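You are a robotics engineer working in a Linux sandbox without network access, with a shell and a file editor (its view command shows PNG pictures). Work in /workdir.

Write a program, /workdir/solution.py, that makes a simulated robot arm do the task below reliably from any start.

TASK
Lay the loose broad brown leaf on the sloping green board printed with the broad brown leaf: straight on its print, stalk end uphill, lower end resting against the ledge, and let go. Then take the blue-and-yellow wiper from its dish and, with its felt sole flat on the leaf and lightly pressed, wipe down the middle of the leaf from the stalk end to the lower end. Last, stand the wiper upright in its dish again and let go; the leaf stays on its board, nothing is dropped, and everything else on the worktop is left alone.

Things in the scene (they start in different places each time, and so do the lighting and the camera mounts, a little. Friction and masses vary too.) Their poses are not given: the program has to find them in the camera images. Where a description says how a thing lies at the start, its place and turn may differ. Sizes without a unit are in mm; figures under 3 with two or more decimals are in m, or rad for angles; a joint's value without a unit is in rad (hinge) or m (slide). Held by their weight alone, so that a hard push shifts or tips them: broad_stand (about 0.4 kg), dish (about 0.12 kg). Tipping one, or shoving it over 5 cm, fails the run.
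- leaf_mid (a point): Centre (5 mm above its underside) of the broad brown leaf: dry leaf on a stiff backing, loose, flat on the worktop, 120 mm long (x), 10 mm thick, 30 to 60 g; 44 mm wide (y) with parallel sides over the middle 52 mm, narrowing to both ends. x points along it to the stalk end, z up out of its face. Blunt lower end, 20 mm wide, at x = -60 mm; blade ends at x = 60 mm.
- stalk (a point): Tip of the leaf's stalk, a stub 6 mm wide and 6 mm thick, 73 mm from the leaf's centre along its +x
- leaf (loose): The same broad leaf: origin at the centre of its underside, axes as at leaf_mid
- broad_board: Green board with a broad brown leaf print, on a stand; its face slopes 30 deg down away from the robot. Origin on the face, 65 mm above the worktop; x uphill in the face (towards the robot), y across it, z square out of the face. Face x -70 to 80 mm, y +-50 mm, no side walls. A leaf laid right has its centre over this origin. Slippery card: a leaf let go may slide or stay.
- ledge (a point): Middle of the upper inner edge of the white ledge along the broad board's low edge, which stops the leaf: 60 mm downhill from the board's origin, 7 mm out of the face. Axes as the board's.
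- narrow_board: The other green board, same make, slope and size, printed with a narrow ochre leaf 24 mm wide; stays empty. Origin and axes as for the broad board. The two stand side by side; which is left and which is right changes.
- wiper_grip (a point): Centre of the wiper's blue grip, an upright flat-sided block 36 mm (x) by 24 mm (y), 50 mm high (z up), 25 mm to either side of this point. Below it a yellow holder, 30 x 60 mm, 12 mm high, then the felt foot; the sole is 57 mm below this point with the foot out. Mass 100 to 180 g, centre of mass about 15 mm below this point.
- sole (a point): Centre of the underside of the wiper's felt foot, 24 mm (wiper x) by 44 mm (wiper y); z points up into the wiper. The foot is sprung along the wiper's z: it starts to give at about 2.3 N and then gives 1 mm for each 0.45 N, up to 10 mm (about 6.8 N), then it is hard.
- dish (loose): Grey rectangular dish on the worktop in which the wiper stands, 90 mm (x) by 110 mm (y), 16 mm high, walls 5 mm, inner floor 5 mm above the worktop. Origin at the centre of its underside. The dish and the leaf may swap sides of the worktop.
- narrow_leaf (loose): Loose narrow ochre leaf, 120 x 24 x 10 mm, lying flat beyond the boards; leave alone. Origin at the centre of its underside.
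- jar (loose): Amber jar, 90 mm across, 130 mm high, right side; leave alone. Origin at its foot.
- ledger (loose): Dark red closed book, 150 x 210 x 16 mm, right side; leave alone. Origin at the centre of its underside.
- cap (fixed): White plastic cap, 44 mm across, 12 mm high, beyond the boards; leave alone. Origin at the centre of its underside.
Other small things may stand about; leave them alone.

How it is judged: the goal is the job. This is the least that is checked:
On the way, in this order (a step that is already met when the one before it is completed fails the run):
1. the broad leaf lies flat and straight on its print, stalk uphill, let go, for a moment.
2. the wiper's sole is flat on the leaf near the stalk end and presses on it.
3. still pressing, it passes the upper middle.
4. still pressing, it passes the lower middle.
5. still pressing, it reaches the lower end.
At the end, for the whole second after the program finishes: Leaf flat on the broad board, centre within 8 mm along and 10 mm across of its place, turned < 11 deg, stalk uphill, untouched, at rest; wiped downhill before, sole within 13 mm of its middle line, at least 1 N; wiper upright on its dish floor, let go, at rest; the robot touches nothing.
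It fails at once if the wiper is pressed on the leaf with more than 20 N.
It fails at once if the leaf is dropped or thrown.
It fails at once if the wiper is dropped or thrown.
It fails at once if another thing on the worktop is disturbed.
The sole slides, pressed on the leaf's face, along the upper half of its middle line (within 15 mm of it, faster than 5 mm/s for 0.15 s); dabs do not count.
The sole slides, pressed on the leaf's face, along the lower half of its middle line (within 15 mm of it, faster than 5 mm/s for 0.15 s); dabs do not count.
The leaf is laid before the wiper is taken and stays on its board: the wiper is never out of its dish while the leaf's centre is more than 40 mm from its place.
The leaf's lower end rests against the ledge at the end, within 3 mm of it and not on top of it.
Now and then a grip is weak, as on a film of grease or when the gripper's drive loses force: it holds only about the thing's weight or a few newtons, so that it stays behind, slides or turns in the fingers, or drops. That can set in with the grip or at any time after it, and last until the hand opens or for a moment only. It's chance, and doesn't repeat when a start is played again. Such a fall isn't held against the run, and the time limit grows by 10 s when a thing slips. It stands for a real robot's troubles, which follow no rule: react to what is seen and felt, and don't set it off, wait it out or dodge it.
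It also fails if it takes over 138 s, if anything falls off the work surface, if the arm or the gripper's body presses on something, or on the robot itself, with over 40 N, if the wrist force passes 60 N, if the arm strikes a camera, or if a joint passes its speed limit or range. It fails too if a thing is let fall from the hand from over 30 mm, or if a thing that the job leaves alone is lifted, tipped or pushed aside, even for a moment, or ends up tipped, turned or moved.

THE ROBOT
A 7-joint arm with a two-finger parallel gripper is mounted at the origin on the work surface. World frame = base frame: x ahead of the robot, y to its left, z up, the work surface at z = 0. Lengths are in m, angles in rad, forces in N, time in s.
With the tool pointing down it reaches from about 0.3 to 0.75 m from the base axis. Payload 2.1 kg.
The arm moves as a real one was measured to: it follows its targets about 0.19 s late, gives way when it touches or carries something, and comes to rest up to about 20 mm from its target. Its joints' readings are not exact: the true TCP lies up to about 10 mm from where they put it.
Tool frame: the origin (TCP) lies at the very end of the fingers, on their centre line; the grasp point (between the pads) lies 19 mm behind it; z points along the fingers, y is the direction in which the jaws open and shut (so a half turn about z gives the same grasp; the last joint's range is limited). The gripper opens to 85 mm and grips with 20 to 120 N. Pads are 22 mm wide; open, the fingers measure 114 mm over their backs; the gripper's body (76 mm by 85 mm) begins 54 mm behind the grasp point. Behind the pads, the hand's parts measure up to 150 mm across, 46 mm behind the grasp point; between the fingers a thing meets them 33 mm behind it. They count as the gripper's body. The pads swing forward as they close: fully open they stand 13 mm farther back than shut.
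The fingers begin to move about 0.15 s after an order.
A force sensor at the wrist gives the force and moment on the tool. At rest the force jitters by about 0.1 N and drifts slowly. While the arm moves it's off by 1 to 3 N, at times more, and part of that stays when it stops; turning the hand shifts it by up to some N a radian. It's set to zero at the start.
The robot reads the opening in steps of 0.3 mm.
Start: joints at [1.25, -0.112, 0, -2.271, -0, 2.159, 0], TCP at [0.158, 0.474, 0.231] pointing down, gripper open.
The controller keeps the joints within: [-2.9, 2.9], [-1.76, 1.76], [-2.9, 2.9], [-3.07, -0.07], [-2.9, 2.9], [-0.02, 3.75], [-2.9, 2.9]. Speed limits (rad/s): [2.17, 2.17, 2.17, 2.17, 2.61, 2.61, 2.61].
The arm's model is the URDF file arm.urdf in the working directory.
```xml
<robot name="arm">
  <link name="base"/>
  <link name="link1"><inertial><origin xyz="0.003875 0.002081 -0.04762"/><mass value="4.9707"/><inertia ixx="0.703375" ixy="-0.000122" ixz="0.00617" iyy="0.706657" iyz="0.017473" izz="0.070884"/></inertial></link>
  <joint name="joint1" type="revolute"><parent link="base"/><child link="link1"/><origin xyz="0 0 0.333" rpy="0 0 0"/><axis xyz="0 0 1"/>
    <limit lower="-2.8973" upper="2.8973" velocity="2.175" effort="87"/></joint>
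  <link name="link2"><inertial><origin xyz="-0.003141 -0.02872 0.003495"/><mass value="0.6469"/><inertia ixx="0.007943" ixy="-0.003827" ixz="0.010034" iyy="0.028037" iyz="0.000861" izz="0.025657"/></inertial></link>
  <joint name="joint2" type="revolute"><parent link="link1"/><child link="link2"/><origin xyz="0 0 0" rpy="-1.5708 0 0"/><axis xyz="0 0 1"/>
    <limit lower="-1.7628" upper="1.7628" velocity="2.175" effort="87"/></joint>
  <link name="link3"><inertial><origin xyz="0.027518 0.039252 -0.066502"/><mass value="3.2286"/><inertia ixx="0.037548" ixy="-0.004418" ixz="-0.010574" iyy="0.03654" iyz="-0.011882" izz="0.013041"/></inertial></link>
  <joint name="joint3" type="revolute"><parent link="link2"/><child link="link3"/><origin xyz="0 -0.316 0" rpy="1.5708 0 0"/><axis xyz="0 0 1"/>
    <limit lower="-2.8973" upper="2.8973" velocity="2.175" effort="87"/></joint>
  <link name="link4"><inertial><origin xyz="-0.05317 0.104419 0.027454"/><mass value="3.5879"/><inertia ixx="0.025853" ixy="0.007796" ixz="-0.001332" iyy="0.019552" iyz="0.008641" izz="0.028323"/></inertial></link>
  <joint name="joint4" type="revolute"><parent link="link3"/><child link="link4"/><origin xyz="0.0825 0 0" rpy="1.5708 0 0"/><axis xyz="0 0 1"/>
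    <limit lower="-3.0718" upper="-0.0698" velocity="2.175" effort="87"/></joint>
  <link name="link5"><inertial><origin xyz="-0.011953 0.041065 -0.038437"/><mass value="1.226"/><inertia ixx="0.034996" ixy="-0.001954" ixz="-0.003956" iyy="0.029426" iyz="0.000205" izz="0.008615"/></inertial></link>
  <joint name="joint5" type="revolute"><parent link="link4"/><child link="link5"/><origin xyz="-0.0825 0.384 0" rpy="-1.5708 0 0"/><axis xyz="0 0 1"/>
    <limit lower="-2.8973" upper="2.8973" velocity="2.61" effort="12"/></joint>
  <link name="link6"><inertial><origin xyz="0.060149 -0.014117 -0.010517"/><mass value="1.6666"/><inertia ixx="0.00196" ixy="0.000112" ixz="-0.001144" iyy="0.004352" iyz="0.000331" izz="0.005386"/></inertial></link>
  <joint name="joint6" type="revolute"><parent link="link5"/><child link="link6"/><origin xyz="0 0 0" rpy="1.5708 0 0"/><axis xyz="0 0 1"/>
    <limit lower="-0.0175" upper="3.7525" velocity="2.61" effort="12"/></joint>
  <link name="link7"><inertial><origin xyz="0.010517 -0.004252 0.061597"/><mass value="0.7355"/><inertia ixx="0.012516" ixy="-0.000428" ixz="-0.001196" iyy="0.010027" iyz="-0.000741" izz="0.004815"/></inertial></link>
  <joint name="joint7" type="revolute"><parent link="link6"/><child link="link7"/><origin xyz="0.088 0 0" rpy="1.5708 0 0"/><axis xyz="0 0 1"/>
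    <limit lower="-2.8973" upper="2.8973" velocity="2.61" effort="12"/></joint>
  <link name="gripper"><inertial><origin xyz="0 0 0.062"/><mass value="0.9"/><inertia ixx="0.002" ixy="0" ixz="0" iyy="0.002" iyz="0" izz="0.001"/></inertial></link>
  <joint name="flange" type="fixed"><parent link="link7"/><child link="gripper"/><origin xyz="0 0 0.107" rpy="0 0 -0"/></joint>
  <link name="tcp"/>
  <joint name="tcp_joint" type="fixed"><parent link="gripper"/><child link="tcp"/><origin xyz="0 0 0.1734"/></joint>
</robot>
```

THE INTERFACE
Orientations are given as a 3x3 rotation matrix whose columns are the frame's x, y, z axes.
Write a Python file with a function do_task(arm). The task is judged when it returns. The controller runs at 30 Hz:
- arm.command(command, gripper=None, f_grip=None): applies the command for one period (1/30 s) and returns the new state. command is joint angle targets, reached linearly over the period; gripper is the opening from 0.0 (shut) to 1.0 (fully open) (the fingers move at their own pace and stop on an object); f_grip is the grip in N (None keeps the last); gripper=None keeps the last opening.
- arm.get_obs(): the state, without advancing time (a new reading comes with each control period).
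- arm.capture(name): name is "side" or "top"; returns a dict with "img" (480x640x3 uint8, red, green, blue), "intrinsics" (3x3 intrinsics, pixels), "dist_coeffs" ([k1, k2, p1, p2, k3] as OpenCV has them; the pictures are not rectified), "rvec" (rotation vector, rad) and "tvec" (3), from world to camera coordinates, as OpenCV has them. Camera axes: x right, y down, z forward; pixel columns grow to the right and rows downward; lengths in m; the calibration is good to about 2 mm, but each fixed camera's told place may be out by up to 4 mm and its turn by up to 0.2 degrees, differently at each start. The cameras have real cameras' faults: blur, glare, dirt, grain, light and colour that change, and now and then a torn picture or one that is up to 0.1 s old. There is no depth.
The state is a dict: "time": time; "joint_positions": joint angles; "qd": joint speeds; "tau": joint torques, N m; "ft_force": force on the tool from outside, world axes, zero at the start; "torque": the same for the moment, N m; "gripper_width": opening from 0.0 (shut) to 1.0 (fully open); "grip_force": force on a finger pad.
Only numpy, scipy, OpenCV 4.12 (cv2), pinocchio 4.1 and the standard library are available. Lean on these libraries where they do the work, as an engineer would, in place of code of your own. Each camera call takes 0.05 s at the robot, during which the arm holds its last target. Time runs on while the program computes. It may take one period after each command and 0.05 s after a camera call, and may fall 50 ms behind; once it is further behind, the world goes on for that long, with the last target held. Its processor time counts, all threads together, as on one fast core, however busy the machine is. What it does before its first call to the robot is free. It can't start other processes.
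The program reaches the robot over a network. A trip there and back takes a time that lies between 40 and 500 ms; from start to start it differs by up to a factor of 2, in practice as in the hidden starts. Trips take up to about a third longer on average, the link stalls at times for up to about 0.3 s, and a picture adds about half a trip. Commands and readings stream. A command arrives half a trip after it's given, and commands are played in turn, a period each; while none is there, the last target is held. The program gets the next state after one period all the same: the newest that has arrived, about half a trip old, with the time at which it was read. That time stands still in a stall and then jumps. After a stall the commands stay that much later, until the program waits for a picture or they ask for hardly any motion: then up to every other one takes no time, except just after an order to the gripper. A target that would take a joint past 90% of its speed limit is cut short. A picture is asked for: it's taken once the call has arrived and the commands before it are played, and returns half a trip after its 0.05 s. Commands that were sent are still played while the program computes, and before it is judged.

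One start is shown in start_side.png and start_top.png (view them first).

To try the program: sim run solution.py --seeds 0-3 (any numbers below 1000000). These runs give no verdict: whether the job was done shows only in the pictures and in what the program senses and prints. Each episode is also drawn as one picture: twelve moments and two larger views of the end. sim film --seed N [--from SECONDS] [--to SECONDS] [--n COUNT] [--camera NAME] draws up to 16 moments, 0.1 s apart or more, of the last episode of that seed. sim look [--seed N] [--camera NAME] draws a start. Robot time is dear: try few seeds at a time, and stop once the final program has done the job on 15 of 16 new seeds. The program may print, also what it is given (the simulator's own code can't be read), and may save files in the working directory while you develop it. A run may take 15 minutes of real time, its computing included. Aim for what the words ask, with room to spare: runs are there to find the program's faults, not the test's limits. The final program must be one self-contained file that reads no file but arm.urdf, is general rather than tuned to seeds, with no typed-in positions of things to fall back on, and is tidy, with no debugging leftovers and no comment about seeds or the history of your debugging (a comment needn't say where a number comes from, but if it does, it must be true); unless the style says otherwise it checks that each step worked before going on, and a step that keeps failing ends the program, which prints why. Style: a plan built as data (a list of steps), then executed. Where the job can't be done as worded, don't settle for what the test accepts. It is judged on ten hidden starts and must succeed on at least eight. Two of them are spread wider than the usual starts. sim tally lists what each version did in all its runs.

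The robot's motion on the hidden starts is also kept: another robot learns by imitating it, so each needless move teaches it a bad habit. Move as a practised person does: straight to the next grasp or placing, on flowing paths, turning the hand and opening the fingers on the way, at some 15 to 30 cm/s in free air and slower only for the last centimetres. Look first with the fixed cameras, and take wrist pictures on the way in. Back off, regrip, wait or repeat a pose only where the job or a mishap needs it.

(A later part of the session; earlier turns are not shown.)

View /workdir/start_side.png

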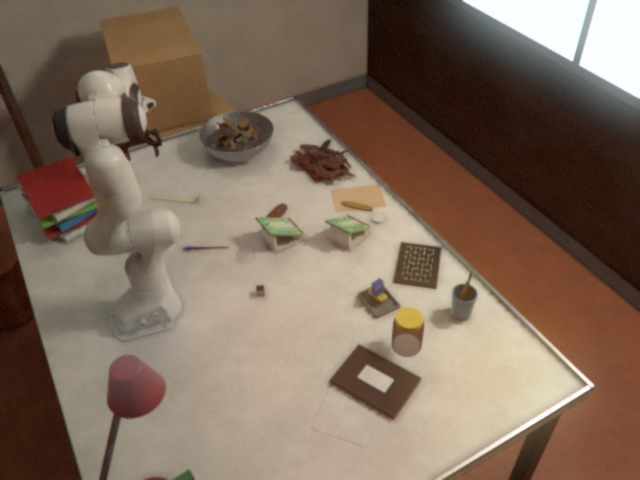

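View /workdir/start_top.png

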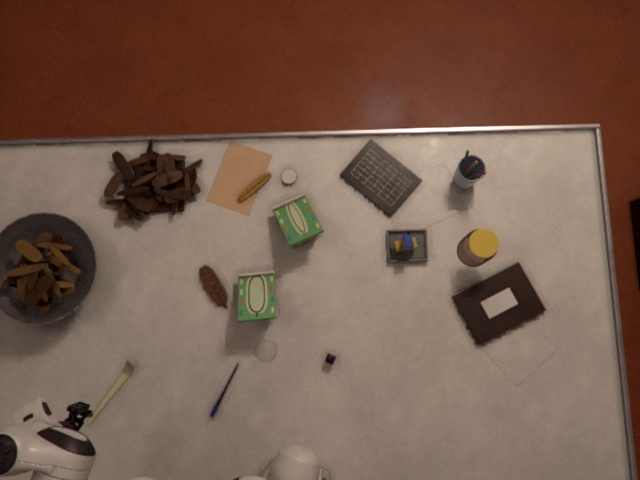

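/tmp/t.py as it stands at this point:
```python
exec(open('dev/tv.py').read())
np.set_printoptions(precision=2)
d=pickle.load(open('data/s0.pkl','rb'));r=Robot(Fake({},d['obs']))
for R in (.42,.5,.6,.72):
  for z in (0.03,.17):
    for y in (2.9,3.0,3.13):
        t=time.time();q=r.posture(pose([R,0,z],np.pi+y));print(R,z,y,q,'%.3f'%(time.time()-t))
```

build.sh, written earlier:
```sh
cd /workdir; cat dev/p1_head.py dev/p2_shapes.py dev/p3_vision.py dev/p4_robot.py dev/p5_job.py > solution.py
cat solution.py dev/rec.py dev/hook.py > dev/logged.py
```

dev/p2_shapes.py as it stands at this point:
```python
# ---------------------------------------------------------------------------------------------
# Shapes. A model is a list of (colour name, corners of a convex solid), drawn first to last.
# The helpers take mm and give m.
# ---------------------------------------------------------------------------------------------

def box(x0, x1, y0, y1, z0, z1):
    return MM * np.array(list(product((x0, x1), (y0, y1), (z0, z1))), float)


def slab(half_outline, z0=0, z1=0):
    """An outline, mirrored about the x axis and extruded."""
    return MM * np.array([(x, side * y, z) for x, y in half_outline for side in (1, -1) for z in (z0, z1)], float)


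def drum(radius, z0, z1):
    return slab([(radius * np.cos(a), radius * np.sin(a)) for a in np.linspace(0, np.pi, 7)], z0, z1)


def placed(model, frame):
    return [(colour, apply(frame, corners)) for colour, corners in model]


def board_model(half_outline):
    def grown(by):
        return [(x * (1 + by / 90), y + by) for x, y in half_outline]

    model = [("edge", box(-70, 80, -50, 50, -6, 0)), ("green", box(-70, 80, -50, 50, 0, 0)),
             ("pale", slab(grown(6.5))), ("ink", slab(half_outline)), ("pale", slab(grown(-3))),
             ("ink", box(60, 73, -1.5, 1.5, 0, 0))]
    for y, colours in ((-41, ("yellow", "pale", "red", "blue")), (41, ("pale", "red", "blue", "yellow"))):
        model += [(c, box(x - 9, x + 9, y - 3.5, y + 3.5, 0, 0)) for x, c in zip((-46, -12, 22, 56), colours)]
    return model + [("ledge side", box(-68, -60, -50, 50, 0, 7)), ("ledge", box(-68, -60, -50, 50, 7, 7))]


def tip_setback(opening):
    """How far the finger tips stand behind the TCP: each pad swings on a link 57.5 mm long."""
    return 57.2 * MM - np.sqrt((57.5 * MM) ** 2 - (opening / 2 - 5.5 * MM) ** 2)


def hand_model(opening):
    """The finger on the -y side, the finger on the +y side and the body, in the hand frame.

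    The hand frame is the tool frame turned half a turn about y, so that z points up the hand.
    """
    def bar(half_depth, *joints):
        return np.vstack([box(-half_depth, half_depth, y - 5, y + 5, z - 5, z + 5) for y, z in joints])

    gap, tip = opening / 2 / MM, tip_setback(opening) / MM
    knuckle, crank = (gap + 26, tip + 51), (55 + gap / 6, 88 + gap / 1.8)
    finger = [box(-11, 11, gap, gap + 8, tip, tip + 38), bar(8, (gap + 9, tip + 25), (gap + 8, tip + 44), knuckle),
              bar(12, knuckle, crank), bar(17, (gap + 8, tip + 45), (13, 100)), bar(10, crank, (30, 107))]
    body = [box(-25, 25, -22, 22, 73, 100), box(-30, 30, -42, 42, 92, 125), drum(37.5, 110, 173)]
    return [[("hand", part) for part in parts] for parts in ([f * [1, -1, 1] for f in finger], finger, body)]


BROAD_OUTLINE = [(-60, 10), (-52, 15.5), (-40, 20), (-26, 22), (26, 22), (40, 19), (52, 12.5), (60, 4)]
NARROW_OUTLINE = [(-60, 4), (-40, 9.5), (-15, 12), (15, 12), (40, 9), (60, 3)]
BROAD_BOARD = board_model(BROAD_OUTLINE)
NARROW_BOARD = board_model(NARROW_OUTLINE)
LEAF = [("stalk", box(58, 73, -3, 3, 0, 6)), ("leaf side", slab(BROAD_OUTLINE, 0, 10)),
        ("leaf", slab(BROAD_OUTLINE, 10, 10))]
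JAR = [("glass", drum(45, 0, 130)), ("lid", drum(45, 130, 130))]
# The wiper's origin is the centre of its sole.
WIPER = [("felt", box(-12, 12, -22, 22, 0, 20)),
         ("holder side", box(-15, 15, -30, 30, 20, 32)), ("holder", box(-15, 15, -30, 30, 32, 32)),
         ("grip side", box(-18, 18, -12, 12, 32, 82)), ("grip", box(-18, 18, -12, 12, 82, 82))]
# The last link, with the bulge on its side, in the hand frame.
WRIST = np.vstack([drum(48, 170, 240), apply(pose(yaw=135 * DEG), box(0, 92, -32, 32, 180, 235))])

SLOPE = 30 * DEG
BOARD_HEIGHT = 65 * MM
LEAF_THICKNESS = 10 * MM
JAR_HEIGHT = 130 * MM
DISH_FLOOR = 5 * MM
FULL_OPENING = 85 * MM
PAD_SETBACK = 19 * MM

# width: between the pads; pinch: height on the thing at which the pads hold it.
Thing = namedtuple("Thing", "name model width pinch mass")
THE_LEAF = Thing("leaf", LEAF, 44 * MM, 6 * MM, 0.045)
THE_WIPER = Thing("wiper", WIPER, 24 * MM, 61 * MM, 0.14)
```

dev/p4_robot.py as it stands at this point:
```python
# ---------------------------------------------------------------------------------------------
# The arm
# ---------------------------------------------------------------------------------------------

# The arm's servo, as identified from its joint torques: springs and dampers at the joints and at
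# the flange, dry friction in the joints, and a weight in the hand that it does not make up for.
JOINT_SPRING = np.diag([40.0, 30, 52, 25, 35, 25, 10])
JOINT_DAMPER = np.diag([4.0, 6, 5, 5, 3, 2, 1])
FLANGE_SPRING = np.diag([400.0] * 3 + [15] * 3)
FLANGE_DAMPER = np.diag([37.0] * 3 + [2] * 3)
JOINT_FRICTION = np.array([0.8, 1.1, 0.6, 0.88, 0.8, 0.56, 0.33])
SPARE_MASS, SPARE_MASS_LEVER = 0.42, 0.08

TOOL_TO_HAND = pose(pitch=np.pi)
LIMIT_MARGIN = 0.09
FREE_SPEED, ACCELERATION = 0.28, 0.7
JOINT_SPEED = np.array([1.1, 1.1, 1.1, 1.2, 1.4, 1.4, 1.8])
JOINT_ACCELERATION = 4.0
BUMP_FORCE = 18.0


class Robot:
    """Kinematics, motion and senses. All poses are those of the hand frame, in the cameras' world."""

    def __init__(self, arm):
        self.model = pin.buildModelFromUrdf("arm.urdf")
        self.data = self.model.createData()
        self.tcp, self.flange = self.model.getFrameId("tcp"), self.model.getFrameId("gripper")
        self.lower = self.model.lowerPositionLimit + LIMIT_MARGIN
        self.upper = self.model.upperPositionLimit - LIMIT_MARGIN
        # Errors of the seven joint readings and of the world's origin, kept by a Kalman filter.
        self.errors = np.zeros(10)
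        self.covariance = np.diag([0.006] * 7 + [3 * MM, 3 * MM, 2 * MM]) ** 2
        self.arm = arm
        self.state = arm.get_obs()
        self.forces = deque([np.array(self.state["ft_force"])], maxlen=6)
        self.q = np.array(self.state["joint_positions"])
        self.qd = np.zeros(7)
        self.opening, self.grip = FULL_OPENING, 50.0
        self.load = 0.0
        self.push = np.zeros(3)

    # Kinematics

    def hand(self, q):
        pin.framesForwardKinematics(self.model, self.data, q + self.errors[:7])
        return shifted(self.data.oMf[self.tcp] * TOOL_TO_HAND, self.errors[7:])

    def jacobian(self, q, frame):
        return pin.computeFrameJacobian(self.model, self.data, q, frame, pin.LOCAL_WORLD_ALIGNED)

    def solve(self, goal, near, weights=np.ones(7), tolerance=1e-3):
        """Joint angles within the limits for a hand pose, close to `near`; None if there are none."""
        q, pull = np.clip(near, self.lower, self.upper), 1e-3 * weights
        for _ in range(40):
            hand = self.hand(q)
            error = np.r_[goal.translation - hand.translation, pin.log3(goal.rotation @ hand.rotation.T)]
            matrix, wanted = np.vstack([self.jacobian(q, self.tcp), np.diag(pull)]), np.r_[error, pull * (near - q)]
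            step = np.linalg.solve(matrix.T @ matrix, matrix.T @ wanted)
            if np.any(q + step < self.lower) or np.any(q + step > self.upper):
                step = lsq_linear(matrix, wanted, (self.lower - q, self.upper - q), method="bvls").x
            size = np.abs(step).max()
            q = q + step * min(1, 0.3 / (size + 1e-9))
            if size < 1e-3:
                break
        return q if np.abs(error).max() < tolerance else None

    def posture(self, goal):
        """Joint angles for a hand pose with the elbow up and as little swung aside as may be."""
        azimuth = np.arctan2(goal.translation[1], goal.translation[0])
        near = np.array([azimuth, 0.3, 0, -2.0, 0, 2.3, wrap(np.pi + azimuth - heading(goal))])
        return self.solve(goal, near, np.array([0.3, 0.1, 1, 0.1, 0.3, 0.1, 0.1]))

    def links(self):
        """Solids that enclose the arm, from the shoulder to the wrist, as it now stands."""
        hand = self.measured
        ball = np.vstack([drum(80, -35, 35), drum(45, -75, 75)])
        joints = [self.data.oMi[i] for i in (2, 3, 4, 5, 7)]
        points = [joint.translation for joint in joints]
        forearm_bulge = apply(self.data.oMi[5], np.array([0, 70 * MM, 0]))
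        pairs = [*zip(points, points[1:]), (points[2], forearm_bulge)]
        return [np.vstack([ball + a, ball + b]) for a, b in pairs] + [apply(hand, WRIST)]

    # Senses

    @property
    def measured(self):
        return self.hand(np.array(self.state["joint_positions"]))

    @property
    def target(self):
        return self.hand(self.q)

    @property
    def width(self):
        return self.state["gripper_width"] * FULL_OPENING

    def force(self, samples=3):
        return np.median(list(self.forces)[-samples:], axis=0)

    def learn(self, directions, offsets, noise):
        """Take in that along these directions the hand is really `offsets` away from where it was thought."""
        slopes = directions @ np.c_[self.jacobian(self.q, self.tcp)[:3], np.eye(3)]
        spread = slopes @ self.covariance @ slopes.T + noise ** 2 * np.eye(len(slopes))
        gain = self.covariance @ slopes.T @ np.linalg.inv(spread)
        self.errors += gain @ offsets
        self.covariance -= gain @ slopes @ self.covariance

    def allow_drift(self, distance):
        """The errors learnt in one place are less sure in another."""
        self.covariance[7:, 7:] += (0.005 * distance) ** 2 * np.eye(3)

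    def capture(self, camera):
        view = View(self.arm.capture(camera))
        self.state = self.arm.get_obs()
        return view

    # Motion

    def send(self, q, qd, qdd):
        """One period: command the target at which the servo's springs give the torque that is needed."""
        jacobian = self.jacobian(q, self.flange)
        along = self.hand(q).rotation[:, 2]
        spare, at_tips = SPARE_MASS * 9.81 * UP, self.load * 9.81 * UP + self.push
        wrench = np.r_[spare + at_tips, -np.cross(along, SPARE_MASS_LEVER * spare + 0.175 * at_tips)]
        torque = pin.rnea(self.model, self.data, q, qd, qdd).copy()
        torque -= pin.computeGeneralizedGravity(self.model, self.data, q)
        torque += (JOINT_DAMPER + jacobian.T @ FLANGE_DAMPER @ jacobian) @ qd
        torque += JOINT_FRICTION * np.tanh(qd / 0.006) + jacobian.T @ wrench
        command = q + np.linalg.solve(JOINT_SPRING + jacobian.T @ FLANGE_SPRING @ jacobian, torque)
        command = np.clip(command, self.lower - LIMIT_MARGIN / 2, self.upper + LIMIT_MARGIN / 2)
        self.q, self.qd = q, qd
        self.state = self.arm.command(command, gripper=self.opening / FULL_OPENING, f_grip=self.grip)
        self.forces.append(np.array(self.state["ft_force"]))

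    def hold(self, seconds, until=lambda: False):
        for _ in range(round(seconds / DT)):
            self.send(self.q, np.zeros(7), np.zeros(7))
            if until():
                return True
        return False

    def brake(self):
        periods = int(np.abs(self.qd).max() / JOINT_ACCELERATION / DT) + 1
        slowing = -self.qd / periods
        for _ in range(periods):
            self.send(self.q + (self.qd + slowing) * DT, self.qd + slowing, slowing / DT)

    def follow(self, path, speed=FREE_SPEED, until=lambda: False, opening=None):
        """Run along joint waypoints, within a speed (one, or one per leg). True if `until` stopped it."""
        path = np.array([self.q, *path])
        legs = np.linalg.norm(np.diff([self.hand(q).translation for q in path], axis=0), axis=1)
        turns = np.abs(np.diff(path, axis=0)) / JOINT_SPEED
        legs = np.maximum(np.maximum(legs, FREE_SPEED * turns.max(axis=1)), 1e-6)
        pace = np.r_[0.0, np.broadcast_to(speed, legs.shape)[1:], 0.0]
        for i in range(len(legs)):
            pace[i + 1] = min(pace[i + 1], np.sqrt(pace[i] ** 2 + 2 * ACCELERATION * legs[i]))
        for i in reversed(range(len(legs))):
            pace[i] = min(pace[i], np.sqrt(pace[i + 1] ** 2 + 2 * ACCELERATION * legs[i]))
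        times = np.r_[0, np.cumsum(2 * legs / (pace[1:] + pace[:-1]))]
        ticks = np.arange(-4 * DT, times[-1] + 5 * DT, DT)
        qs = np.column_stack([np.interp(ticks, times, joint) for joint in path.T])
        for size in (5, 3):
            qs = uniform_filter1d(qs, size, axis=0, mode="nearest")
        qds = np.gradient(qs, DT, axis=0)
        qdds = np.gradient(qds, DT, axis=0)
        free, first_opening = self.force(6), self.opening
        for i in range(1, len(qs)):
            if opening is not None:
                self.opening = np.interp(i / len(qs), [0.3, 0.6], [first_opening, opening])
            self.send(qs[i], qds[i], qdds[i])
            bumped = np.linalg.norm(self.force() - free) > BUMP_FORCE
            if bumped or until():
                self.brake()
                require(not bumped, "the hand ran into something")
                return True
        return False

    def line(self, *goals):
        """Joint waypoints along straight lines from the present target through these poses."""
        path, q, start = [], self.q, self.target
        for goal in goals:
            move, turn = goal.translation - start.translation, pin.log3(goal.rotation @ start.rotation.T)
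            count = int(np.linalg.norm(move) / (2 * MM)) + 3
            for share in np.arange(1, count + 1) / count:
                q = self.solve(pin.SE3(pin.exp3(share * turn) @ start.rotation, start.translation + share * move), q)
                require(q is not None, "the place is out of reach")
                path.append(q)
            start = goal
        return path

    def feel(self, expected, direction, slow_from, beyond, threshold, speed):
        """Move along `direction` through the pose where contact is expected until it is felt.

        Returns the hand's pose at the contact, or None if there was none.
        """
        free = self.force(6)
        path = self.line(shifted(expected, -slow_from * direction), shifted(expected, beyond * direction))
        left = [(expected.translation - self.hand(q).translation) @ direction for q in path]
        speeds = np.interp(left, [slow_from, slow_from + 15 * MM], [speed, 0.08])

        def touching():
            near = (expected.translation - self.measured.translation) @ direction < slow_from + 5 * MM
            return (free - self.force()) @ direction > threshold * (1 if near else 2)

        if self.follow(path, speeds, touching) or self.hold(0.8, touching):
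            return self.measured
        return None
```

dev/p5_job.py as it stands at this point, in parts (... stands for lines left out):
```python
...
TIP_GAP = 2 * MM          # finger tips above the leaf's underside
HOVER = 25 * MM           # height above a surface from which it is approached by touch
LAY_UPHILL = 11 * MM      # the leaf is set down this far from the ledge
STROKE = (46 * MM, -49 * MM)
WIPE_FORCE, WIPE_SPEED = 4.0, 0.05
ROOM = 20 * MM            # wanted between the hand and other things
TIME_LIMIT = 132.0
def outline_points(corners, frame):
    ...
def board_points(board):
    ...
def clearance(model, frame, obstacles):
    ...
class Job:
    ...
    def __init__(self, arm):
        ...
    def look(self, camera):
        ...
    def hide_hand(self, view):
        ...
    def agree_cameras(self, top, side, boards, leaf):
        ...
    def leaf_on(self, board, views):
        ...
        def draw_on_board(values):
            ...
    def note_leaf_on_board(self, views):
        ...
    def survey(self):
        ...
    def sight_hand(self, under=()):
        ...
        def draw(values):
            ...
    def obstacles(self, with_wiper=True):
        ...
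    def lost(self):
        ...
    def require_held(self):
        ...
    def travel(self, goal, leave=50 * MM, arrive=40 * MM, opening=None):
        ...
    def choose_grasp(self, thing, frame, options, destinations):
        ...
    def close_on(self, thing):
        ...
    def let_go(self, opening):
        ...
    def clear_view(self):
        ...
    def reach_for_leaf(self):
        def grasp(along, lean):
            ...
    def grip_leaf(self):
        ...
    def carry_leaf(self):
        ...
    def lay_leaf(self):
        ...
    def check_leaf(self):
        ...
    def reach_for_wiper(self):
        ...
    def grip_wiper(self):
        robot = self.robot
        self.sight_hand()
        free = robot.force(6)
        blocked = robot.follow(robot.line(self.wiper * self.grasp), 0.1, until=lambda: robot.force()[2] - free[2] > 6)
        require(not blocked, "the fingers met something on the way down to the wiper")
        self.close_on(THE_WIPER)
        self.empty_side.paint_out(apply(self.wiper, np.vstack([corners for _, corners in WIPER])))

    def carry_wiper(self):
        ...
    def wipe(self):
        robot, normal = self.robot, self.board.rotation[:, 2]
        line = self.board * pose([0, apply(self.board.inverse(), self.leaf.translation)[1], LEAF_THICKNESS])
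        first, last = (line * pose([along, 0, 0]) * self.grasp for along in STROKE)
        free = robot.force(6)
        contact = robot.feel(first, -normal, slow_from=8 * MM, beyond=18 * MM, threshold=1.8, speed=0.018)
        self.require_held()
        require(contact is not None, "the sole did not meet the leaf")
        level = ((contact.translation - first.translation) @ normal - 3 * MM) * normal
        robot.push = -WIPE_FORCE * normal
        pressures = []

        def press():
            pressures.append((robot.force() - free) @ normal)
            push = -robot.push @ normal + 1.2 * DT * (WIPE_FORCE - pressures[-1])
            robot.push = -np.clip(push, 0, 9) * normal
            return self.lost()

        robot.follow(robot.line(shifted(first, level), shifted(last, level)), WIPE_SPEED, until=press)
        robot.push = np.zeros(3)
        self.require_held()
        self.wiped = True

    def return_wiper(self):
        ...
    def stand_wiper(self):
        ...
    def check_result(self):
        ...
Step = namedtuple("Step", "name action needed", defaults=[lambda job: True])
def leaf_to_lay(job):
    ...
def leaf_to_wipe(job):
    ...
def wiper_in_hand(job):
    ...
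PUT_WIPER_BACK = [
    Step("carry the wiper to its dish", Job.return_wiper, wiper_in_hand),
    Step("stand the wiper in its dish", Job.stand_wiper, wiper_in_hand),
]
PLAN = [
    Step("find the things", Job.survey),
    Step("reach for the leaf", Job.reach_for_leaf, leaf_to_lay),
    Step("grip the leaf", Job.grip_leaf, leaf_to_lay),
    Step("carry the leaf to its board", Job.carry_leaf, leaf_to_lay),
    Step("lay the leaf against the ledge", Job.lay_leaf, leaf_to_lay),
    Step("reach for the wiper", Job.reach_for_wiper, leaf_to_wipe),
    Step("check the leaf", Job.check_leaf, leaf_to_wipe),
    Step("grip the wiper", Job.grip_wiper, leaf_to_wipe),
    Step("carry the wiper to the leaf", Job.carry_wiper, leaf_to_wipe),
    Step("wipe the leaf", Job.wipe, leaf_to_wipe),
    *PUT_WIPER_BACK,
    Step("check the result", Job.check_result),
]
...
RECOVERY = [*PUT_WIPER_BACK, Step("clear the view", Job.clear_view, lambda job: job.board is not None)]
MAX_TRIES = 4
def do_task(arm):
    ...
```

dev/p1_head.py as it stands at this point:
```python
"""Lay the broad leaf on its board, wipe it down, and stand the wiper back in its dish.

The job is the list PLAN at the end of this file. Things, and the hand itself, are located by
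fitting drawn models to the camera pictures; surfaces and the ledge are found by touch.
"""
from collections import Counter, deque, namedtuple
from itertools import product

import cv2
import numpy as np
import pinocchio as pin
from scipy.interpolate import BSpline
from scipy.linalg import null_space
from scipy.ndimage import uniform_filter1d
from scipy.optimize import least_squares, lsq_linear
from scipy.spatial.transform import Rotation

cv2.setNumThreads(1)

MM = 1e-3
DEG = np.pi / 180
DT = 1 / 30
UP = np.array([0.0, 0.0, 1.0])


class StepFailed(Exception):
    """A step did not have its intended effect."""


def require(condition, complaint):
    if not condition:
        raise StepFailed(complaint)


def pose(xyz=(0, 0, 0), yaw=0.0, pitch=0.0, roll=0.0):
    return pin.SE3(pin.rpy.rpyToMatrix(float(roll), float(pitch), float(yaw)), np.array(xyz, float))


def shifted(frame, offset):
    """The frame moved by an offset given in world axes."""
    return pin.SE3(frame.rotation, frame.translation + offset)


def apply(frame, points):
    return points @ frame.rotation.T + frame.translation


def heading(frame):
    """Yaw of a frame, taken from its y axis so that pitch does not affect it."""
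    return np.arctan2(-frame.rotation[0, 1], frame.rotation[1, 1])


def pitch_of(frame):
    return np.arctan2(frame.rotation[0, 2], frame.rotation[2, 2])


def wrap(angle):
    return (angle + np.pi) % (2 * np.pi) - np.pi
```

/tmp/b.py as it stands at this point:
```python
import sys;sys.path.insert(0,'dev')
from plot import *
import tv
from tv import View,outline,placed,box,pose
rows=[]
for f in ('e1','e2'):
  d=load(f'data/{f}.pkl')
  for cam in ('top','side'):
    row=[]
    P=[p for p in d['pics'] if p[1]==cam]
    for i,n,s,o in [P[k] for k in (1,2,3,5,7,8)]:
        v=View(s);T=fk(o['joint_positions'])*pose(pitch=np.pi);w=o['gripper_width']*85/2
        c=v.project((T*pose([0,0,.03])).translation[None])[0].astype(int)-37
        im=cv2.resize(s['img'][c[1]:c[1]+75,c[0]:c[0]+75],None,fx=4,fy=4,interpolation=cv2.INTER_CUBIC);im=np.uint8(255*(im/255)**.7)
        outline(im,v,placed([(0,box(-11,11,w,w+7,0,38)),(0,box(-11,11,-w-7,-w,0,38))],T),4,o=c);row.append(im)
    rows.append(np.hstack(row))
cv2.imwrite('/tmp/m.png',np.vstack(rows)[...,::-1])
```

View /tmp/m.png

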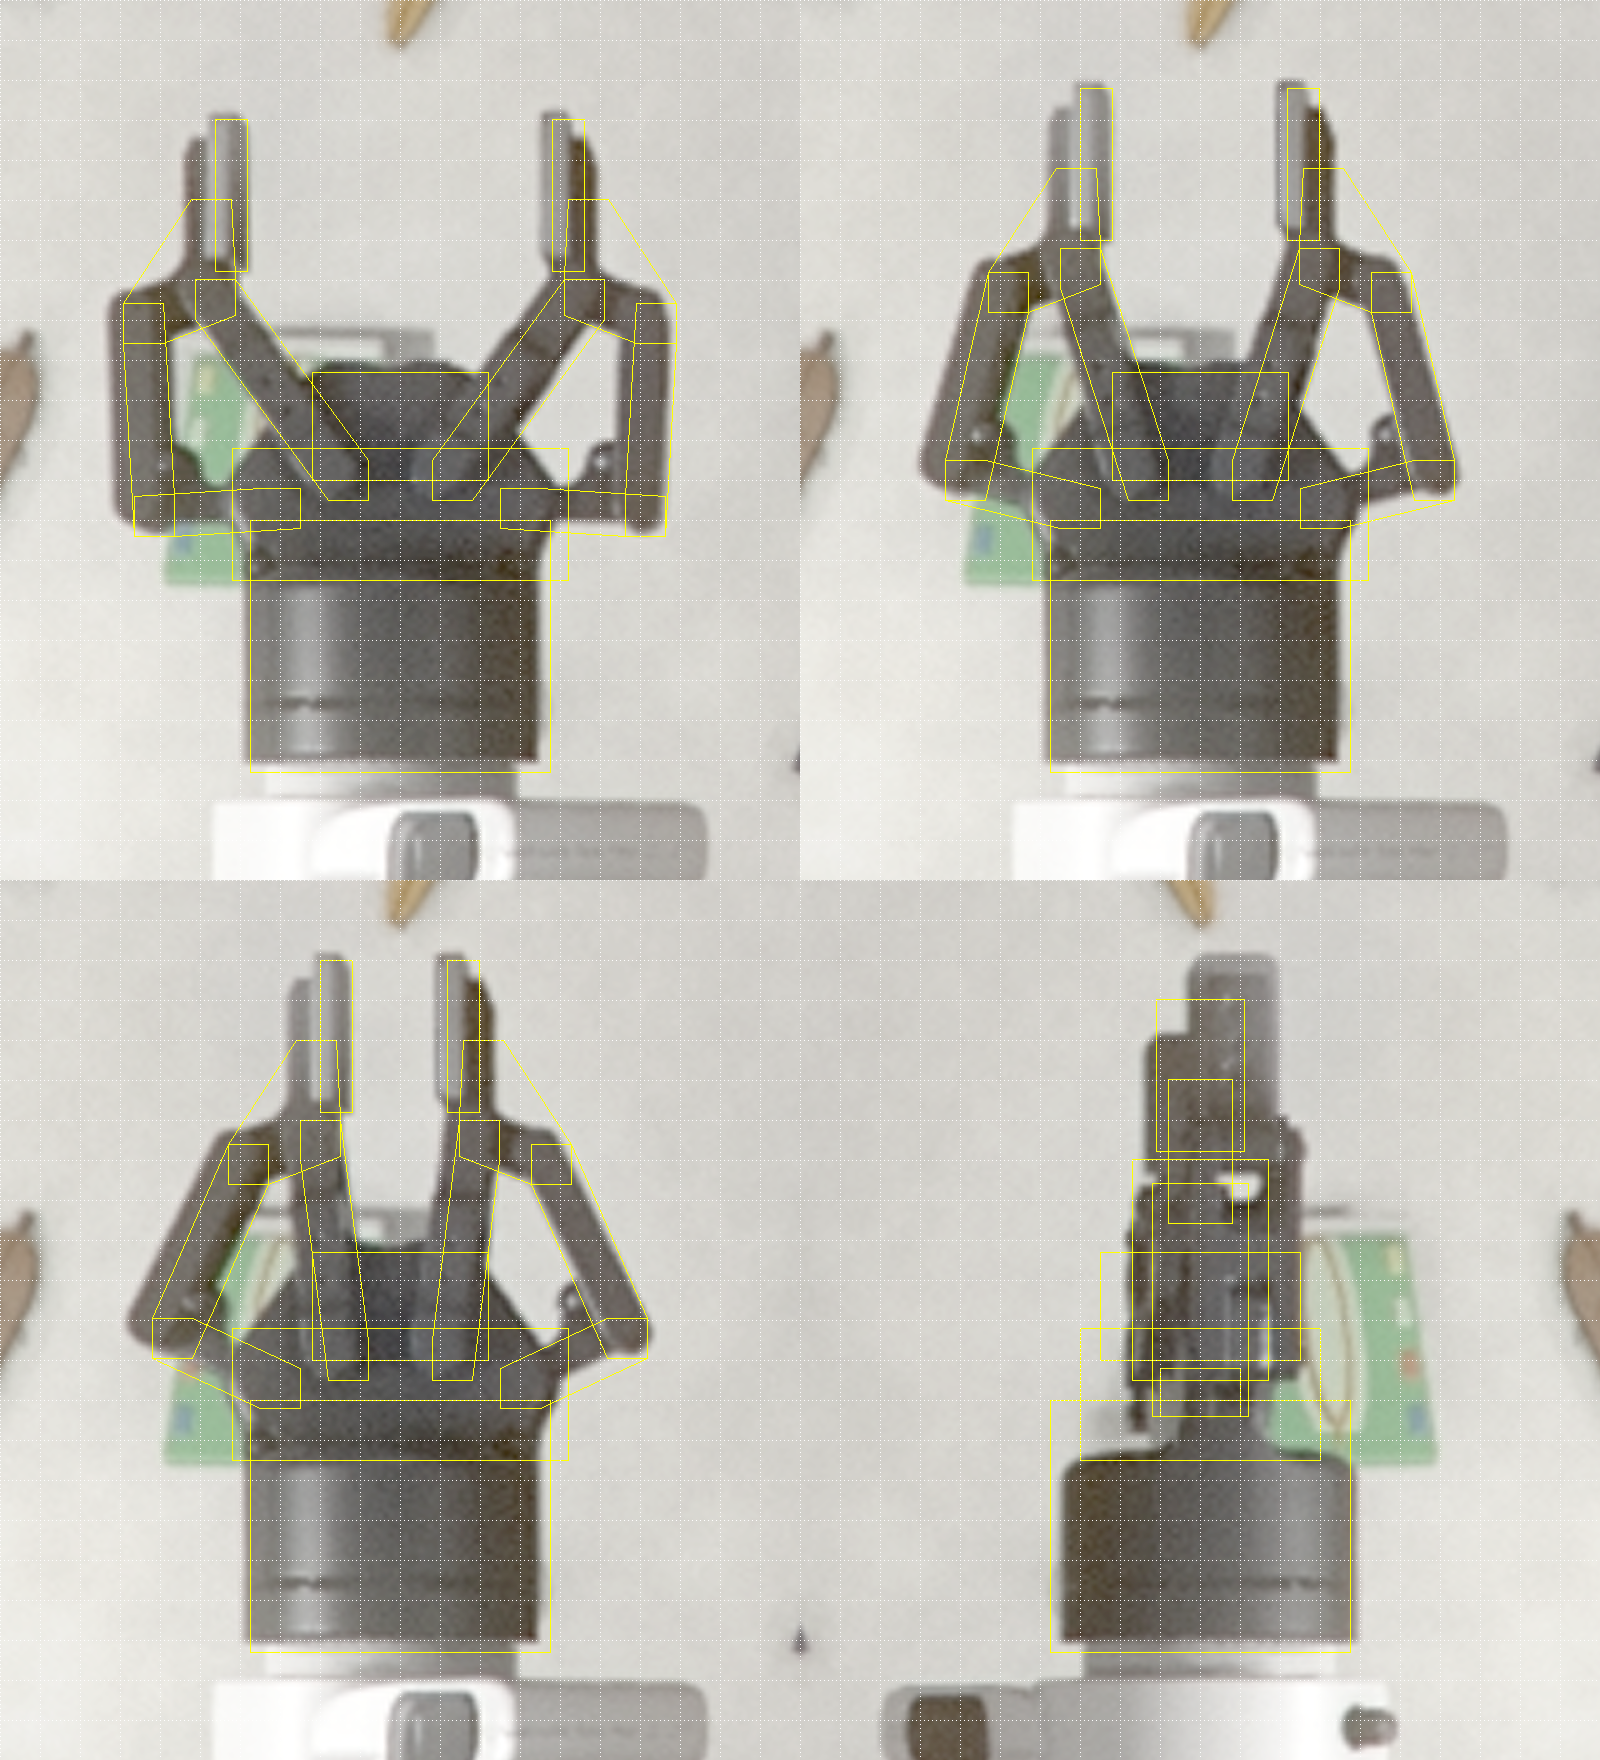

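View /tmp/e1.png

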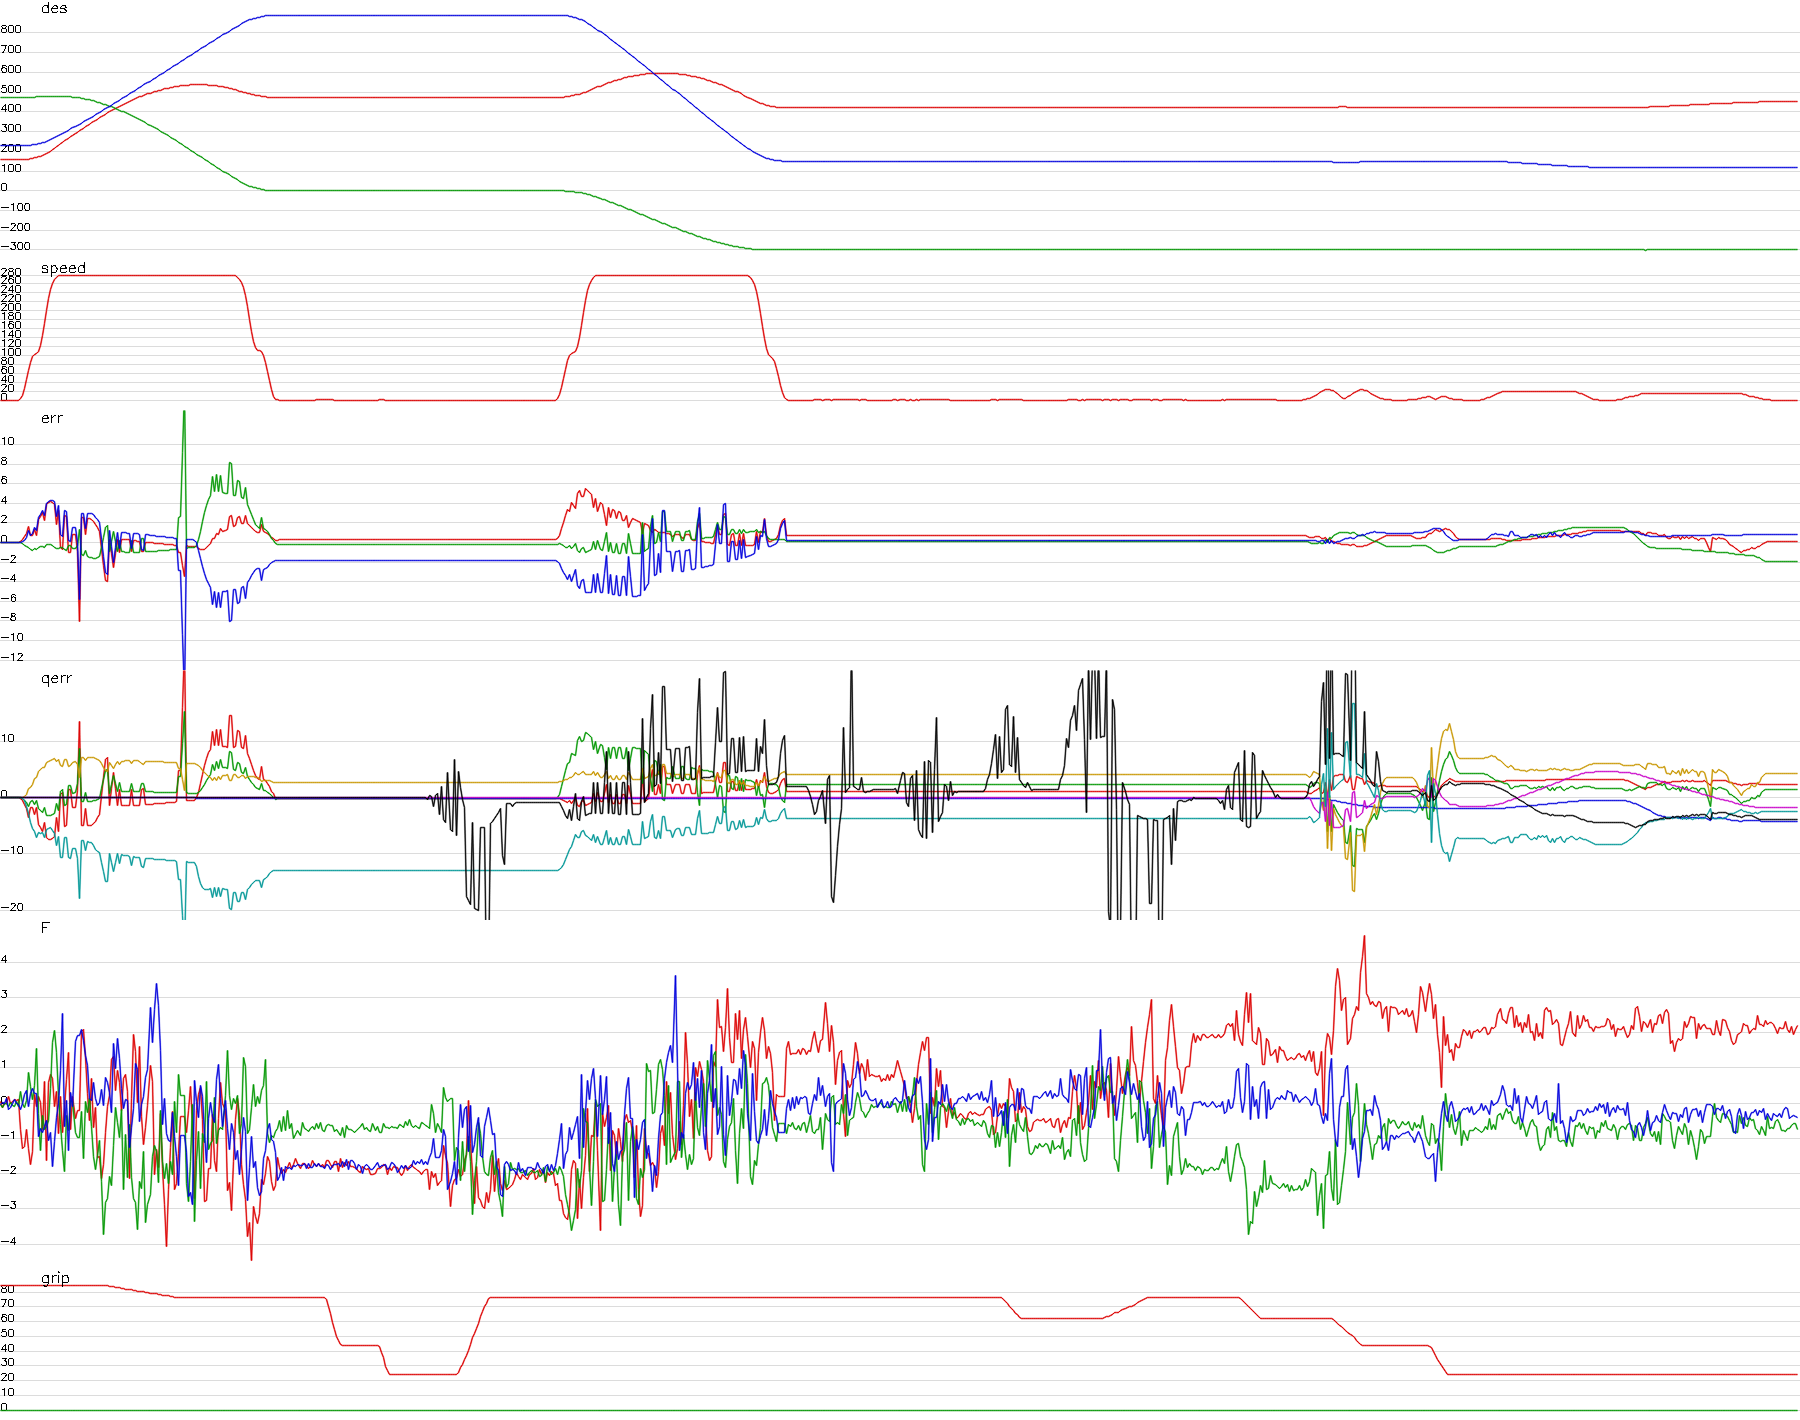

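```bash
cd /workdir; python3 - <<'E'
import re
p='dev/p2_shapes.py';s=open(p).read()
a=s.index("    def bar(half_depth");b=s.index("BROAD_OUTLINE =")
s=s[:a]+'''    def bar(half_depth, *joints):
        return MM * np.array([(x, y + 6.5 * np.cos(a), z + 6.5 * np.sin(a)) for x in (-half_depth, half_depth)
                              for y, z in joints for a in np.arange(6) * np.pi / 3])

    gap, tip = opening / 2 / MM, tip_setback(opening) / MM
    pin_joint, knuckle, crank = (gap + 8, tip + 45), (gap + 26, tip + 51), (57 + gap / 7, 89 + gap / 1.9)
    finger = [np.vstack([box(-11, 11, gap, gap + 7, tip, tip + 40), box(-8, 8, gap, gap + 13, tip + 7, tip + 40)]),
              bar(13, pin_joint, knuckle), bar(13, knuckle, crank), bar(18, pin_joint, (13, 102)),
              bar(6, crank, (30, 108))]
    body = [np.vstack([box(-13, 13, -16, 16, 73, 126), box(-10, 10, -40, 40, 100, 126)]), drum(37.5, 126, 173)]
    return [[("hand", part) for part in parts] for parts in ([f * [1, -1, 1] for f in finger], finger, body)]


'''+s[b:]
open(p,'w').write(s)
p='dev/p4_robot.py';s=open(p).read()
s=s.replace('''        qs = np.column_stack([np.interp(ticks, times, joint) for joint in path.T])
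''','''        marks = np.r_[0, np.cumsum(legs)]
        covered = CubicHermiteSpline(times, marks, pace)(np.clip(ticks, 0, times[-1]))
        qs = np.column_stack([np.interp(covered, marks, joint) for joint in path.T])
''').replace("np.arange(-4 * DT, times[-1] + 5 * DT, DT)","np.arange(-3 * DT, times[-1] + 4 * DT, DT)").replace("for size in (5, 3):","for size in (3, 3):")
s=s.replace('''        self.forces = deque([np.array(self.state["ft_force"])], maxlen=6)
''','''        self.zero = np.array(self.state["ft_force"])
        self.forces = deque([self.zero], maxlen=5)
''').replace('''    def force(self, samples=3):
        return np.median(list(self.forces)[-samples:], axis=0)
''','''    @property
    def force(self):
        """The force on the hand beyond what it felt while it stood still for the last picture."""
        return np.median(list(self.forces)[-3:], axis=0) - self.zero
''').replace('''        self.state = self.arm.get_obs()
        return view''','''        self.state = self.arm.get_obs()
        self.zero = np.array(self.state["ft_force"])
        self.forces = deque([self.zero], maxlen=5)
        return view''').replace('''        self.forces.append(np.array(self.state["ft_force"]))
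''','''        self.forces.append(np.array(self.state["ft_force"]))
        if len(self.forces) < self.forces.maxlen:
            self.zero = np.mean(self.forces, axis=0)
''').replace("free, first_opening = self.force(6), self.opening","first_opening = self.opening").replace("self.force() - free)","self.force)").replace("        free = self.force(6)\n","").replace("(free - self.force()) @","-self.force @")
open(p,'w').write(s)
p='dev/p5_job.py';s=open(p).read()
s=s.replace("        free = robot.force(6)\n","").replace("robot.force()[2] - free[2]","robot.force[2]").replace("(robot.force() - free) @","robot.force @")
open(p,'w').write(s)
p='dev/p1_head.py';s=open(p).read()
s=s.replace("import BSpline","import BSpline, CubicHermiteSpline")
open(p,'w').write(s)
E
sh dev/build.sh
cat > /tmp/t.py <<'E'
exec(open('dev/tv.py').read())
rows=[]
for e,ks in(('e3',range(6,14)),('e1',(3,5,7,9,15,17,19)),('e2',(3,7,9,11,15,17,19))):
    d=pickle.load(open(f'data/{e}.pkl','rb'));P=d['pics'];a=Fake({p[1]:p[2] for p in P[:2]},P[1][3]);j=Job(a);j.survey();row=[]
    j.robot.learn=lambda ac,o,n:print(e,k,(o@ac)*1e3,end=' ')
    for k in ks:
        a.p['side']=P[k][2];a.o=P[k][3];j.robot.q=a.o['joint_positions'];j.held=None;under=()
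        if e=='e2' and k in(7,9,11):j.held=THE_LEAF;j.grasp=pose([0,0,-.002])
        if k>=17:j.held=THE_WIPER;j.grasp=pose([0,0,.037],pitch=.26);under=placed(LEAF,j.board) if e=='e2' else ()
        f0=fit;got=[]
        def fit(p,dr,*aa):r=f0(p,dr,*aa);got.append((p[0].view,dr(r.values)[1],r));return r
        try:j.sight_hand(under)
        except StepFailed as x:print(x)
        fit=f0;v,m,r=got[0];print(r.values[2:]*np.array([1e3,1e3,57.3])[:len(r.values)-2],'%.3f'%r.misfit)
        c=v.project(j.robot.measured.translation[None]+[0,0,.04])[0].astype(int)-28
        im=P[k][2]['img'].copy();im[v.hidden>0,2]=255
        im=cv2.resize(im[c[1]:c[1]+56,c[0]:c[0]+56],None,fx=4,fy=4,interpolation=cv2.INTER_CUBIC);i2=im.copy();outline(im,v,m,4,o=c);row.append(np.vstack([i2,im]))
    rows.append(np.hstack((row+row)[:8]))
cv2.imwrite('/tmp/m.png',np.vstack(rows)[...,::-1])
E
OMP_NUM_THREADS=1 python3 /tmp/t.py
```

View /tmp/m.png

```text
e3 6 [-2.6  3.2  1.4] [] 0.057
e3 7 [-4.1  2.6  0.4] [] 0.083
e3 8 [-4.   4.   1.6] [] 0.083
e3 9 [-3.7  3.8  1.4] [] 0.099
e3 10 [-2.9  3.8  1.8] [] 0.077
e3 11 [-4.1  4.4  1.8] [] 0.074
e3 12 [-4.2  2.7  0.4] [] 0.063
e3 13 [-3.5  2.6  0.7] [] 0.054
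e1 3 [-6.5  7.   2.9] [] 0.094
e1 5 [-6.3  7.4  3.1] [] 0.233
e1 7 [-8.2  5.   0.5] [] 0.065
e1 9 [-8.2  4.8  0.4] [] 0.092
e1 15 [-6.   2.3  0.5] [] 0.085
e1 17 [-8.7  5.1  0.4] [-11.5   2.4  -3.4] 0.101
e1 19 [-9.3  3.6 -1.2] [ -3.9 -18.2  33.2] 0.129
e2 3 [0.2 6.1 4.1] [] 0.075
e2 7 [-1.1  2.8  2.2] [-2.8 -3.  -0.7] 0.081
e2 9 [-1.2  2.5  1.8] [-6.5 -3.3 -2.2] 0.058
e2 11 [-1.6  2.7  1.9] [-5.5 -2.8 -2.4] 0.059
e2 15 [-3.4  0.5 -0.8] [] 0.040
e2 17 [-0.5  2.6  2.4] [-6.9  2.1 10.4] 0.051
e2 19 [-0.5  2.8  2.5] [-6.3  0.3 16.4] 0.050
```

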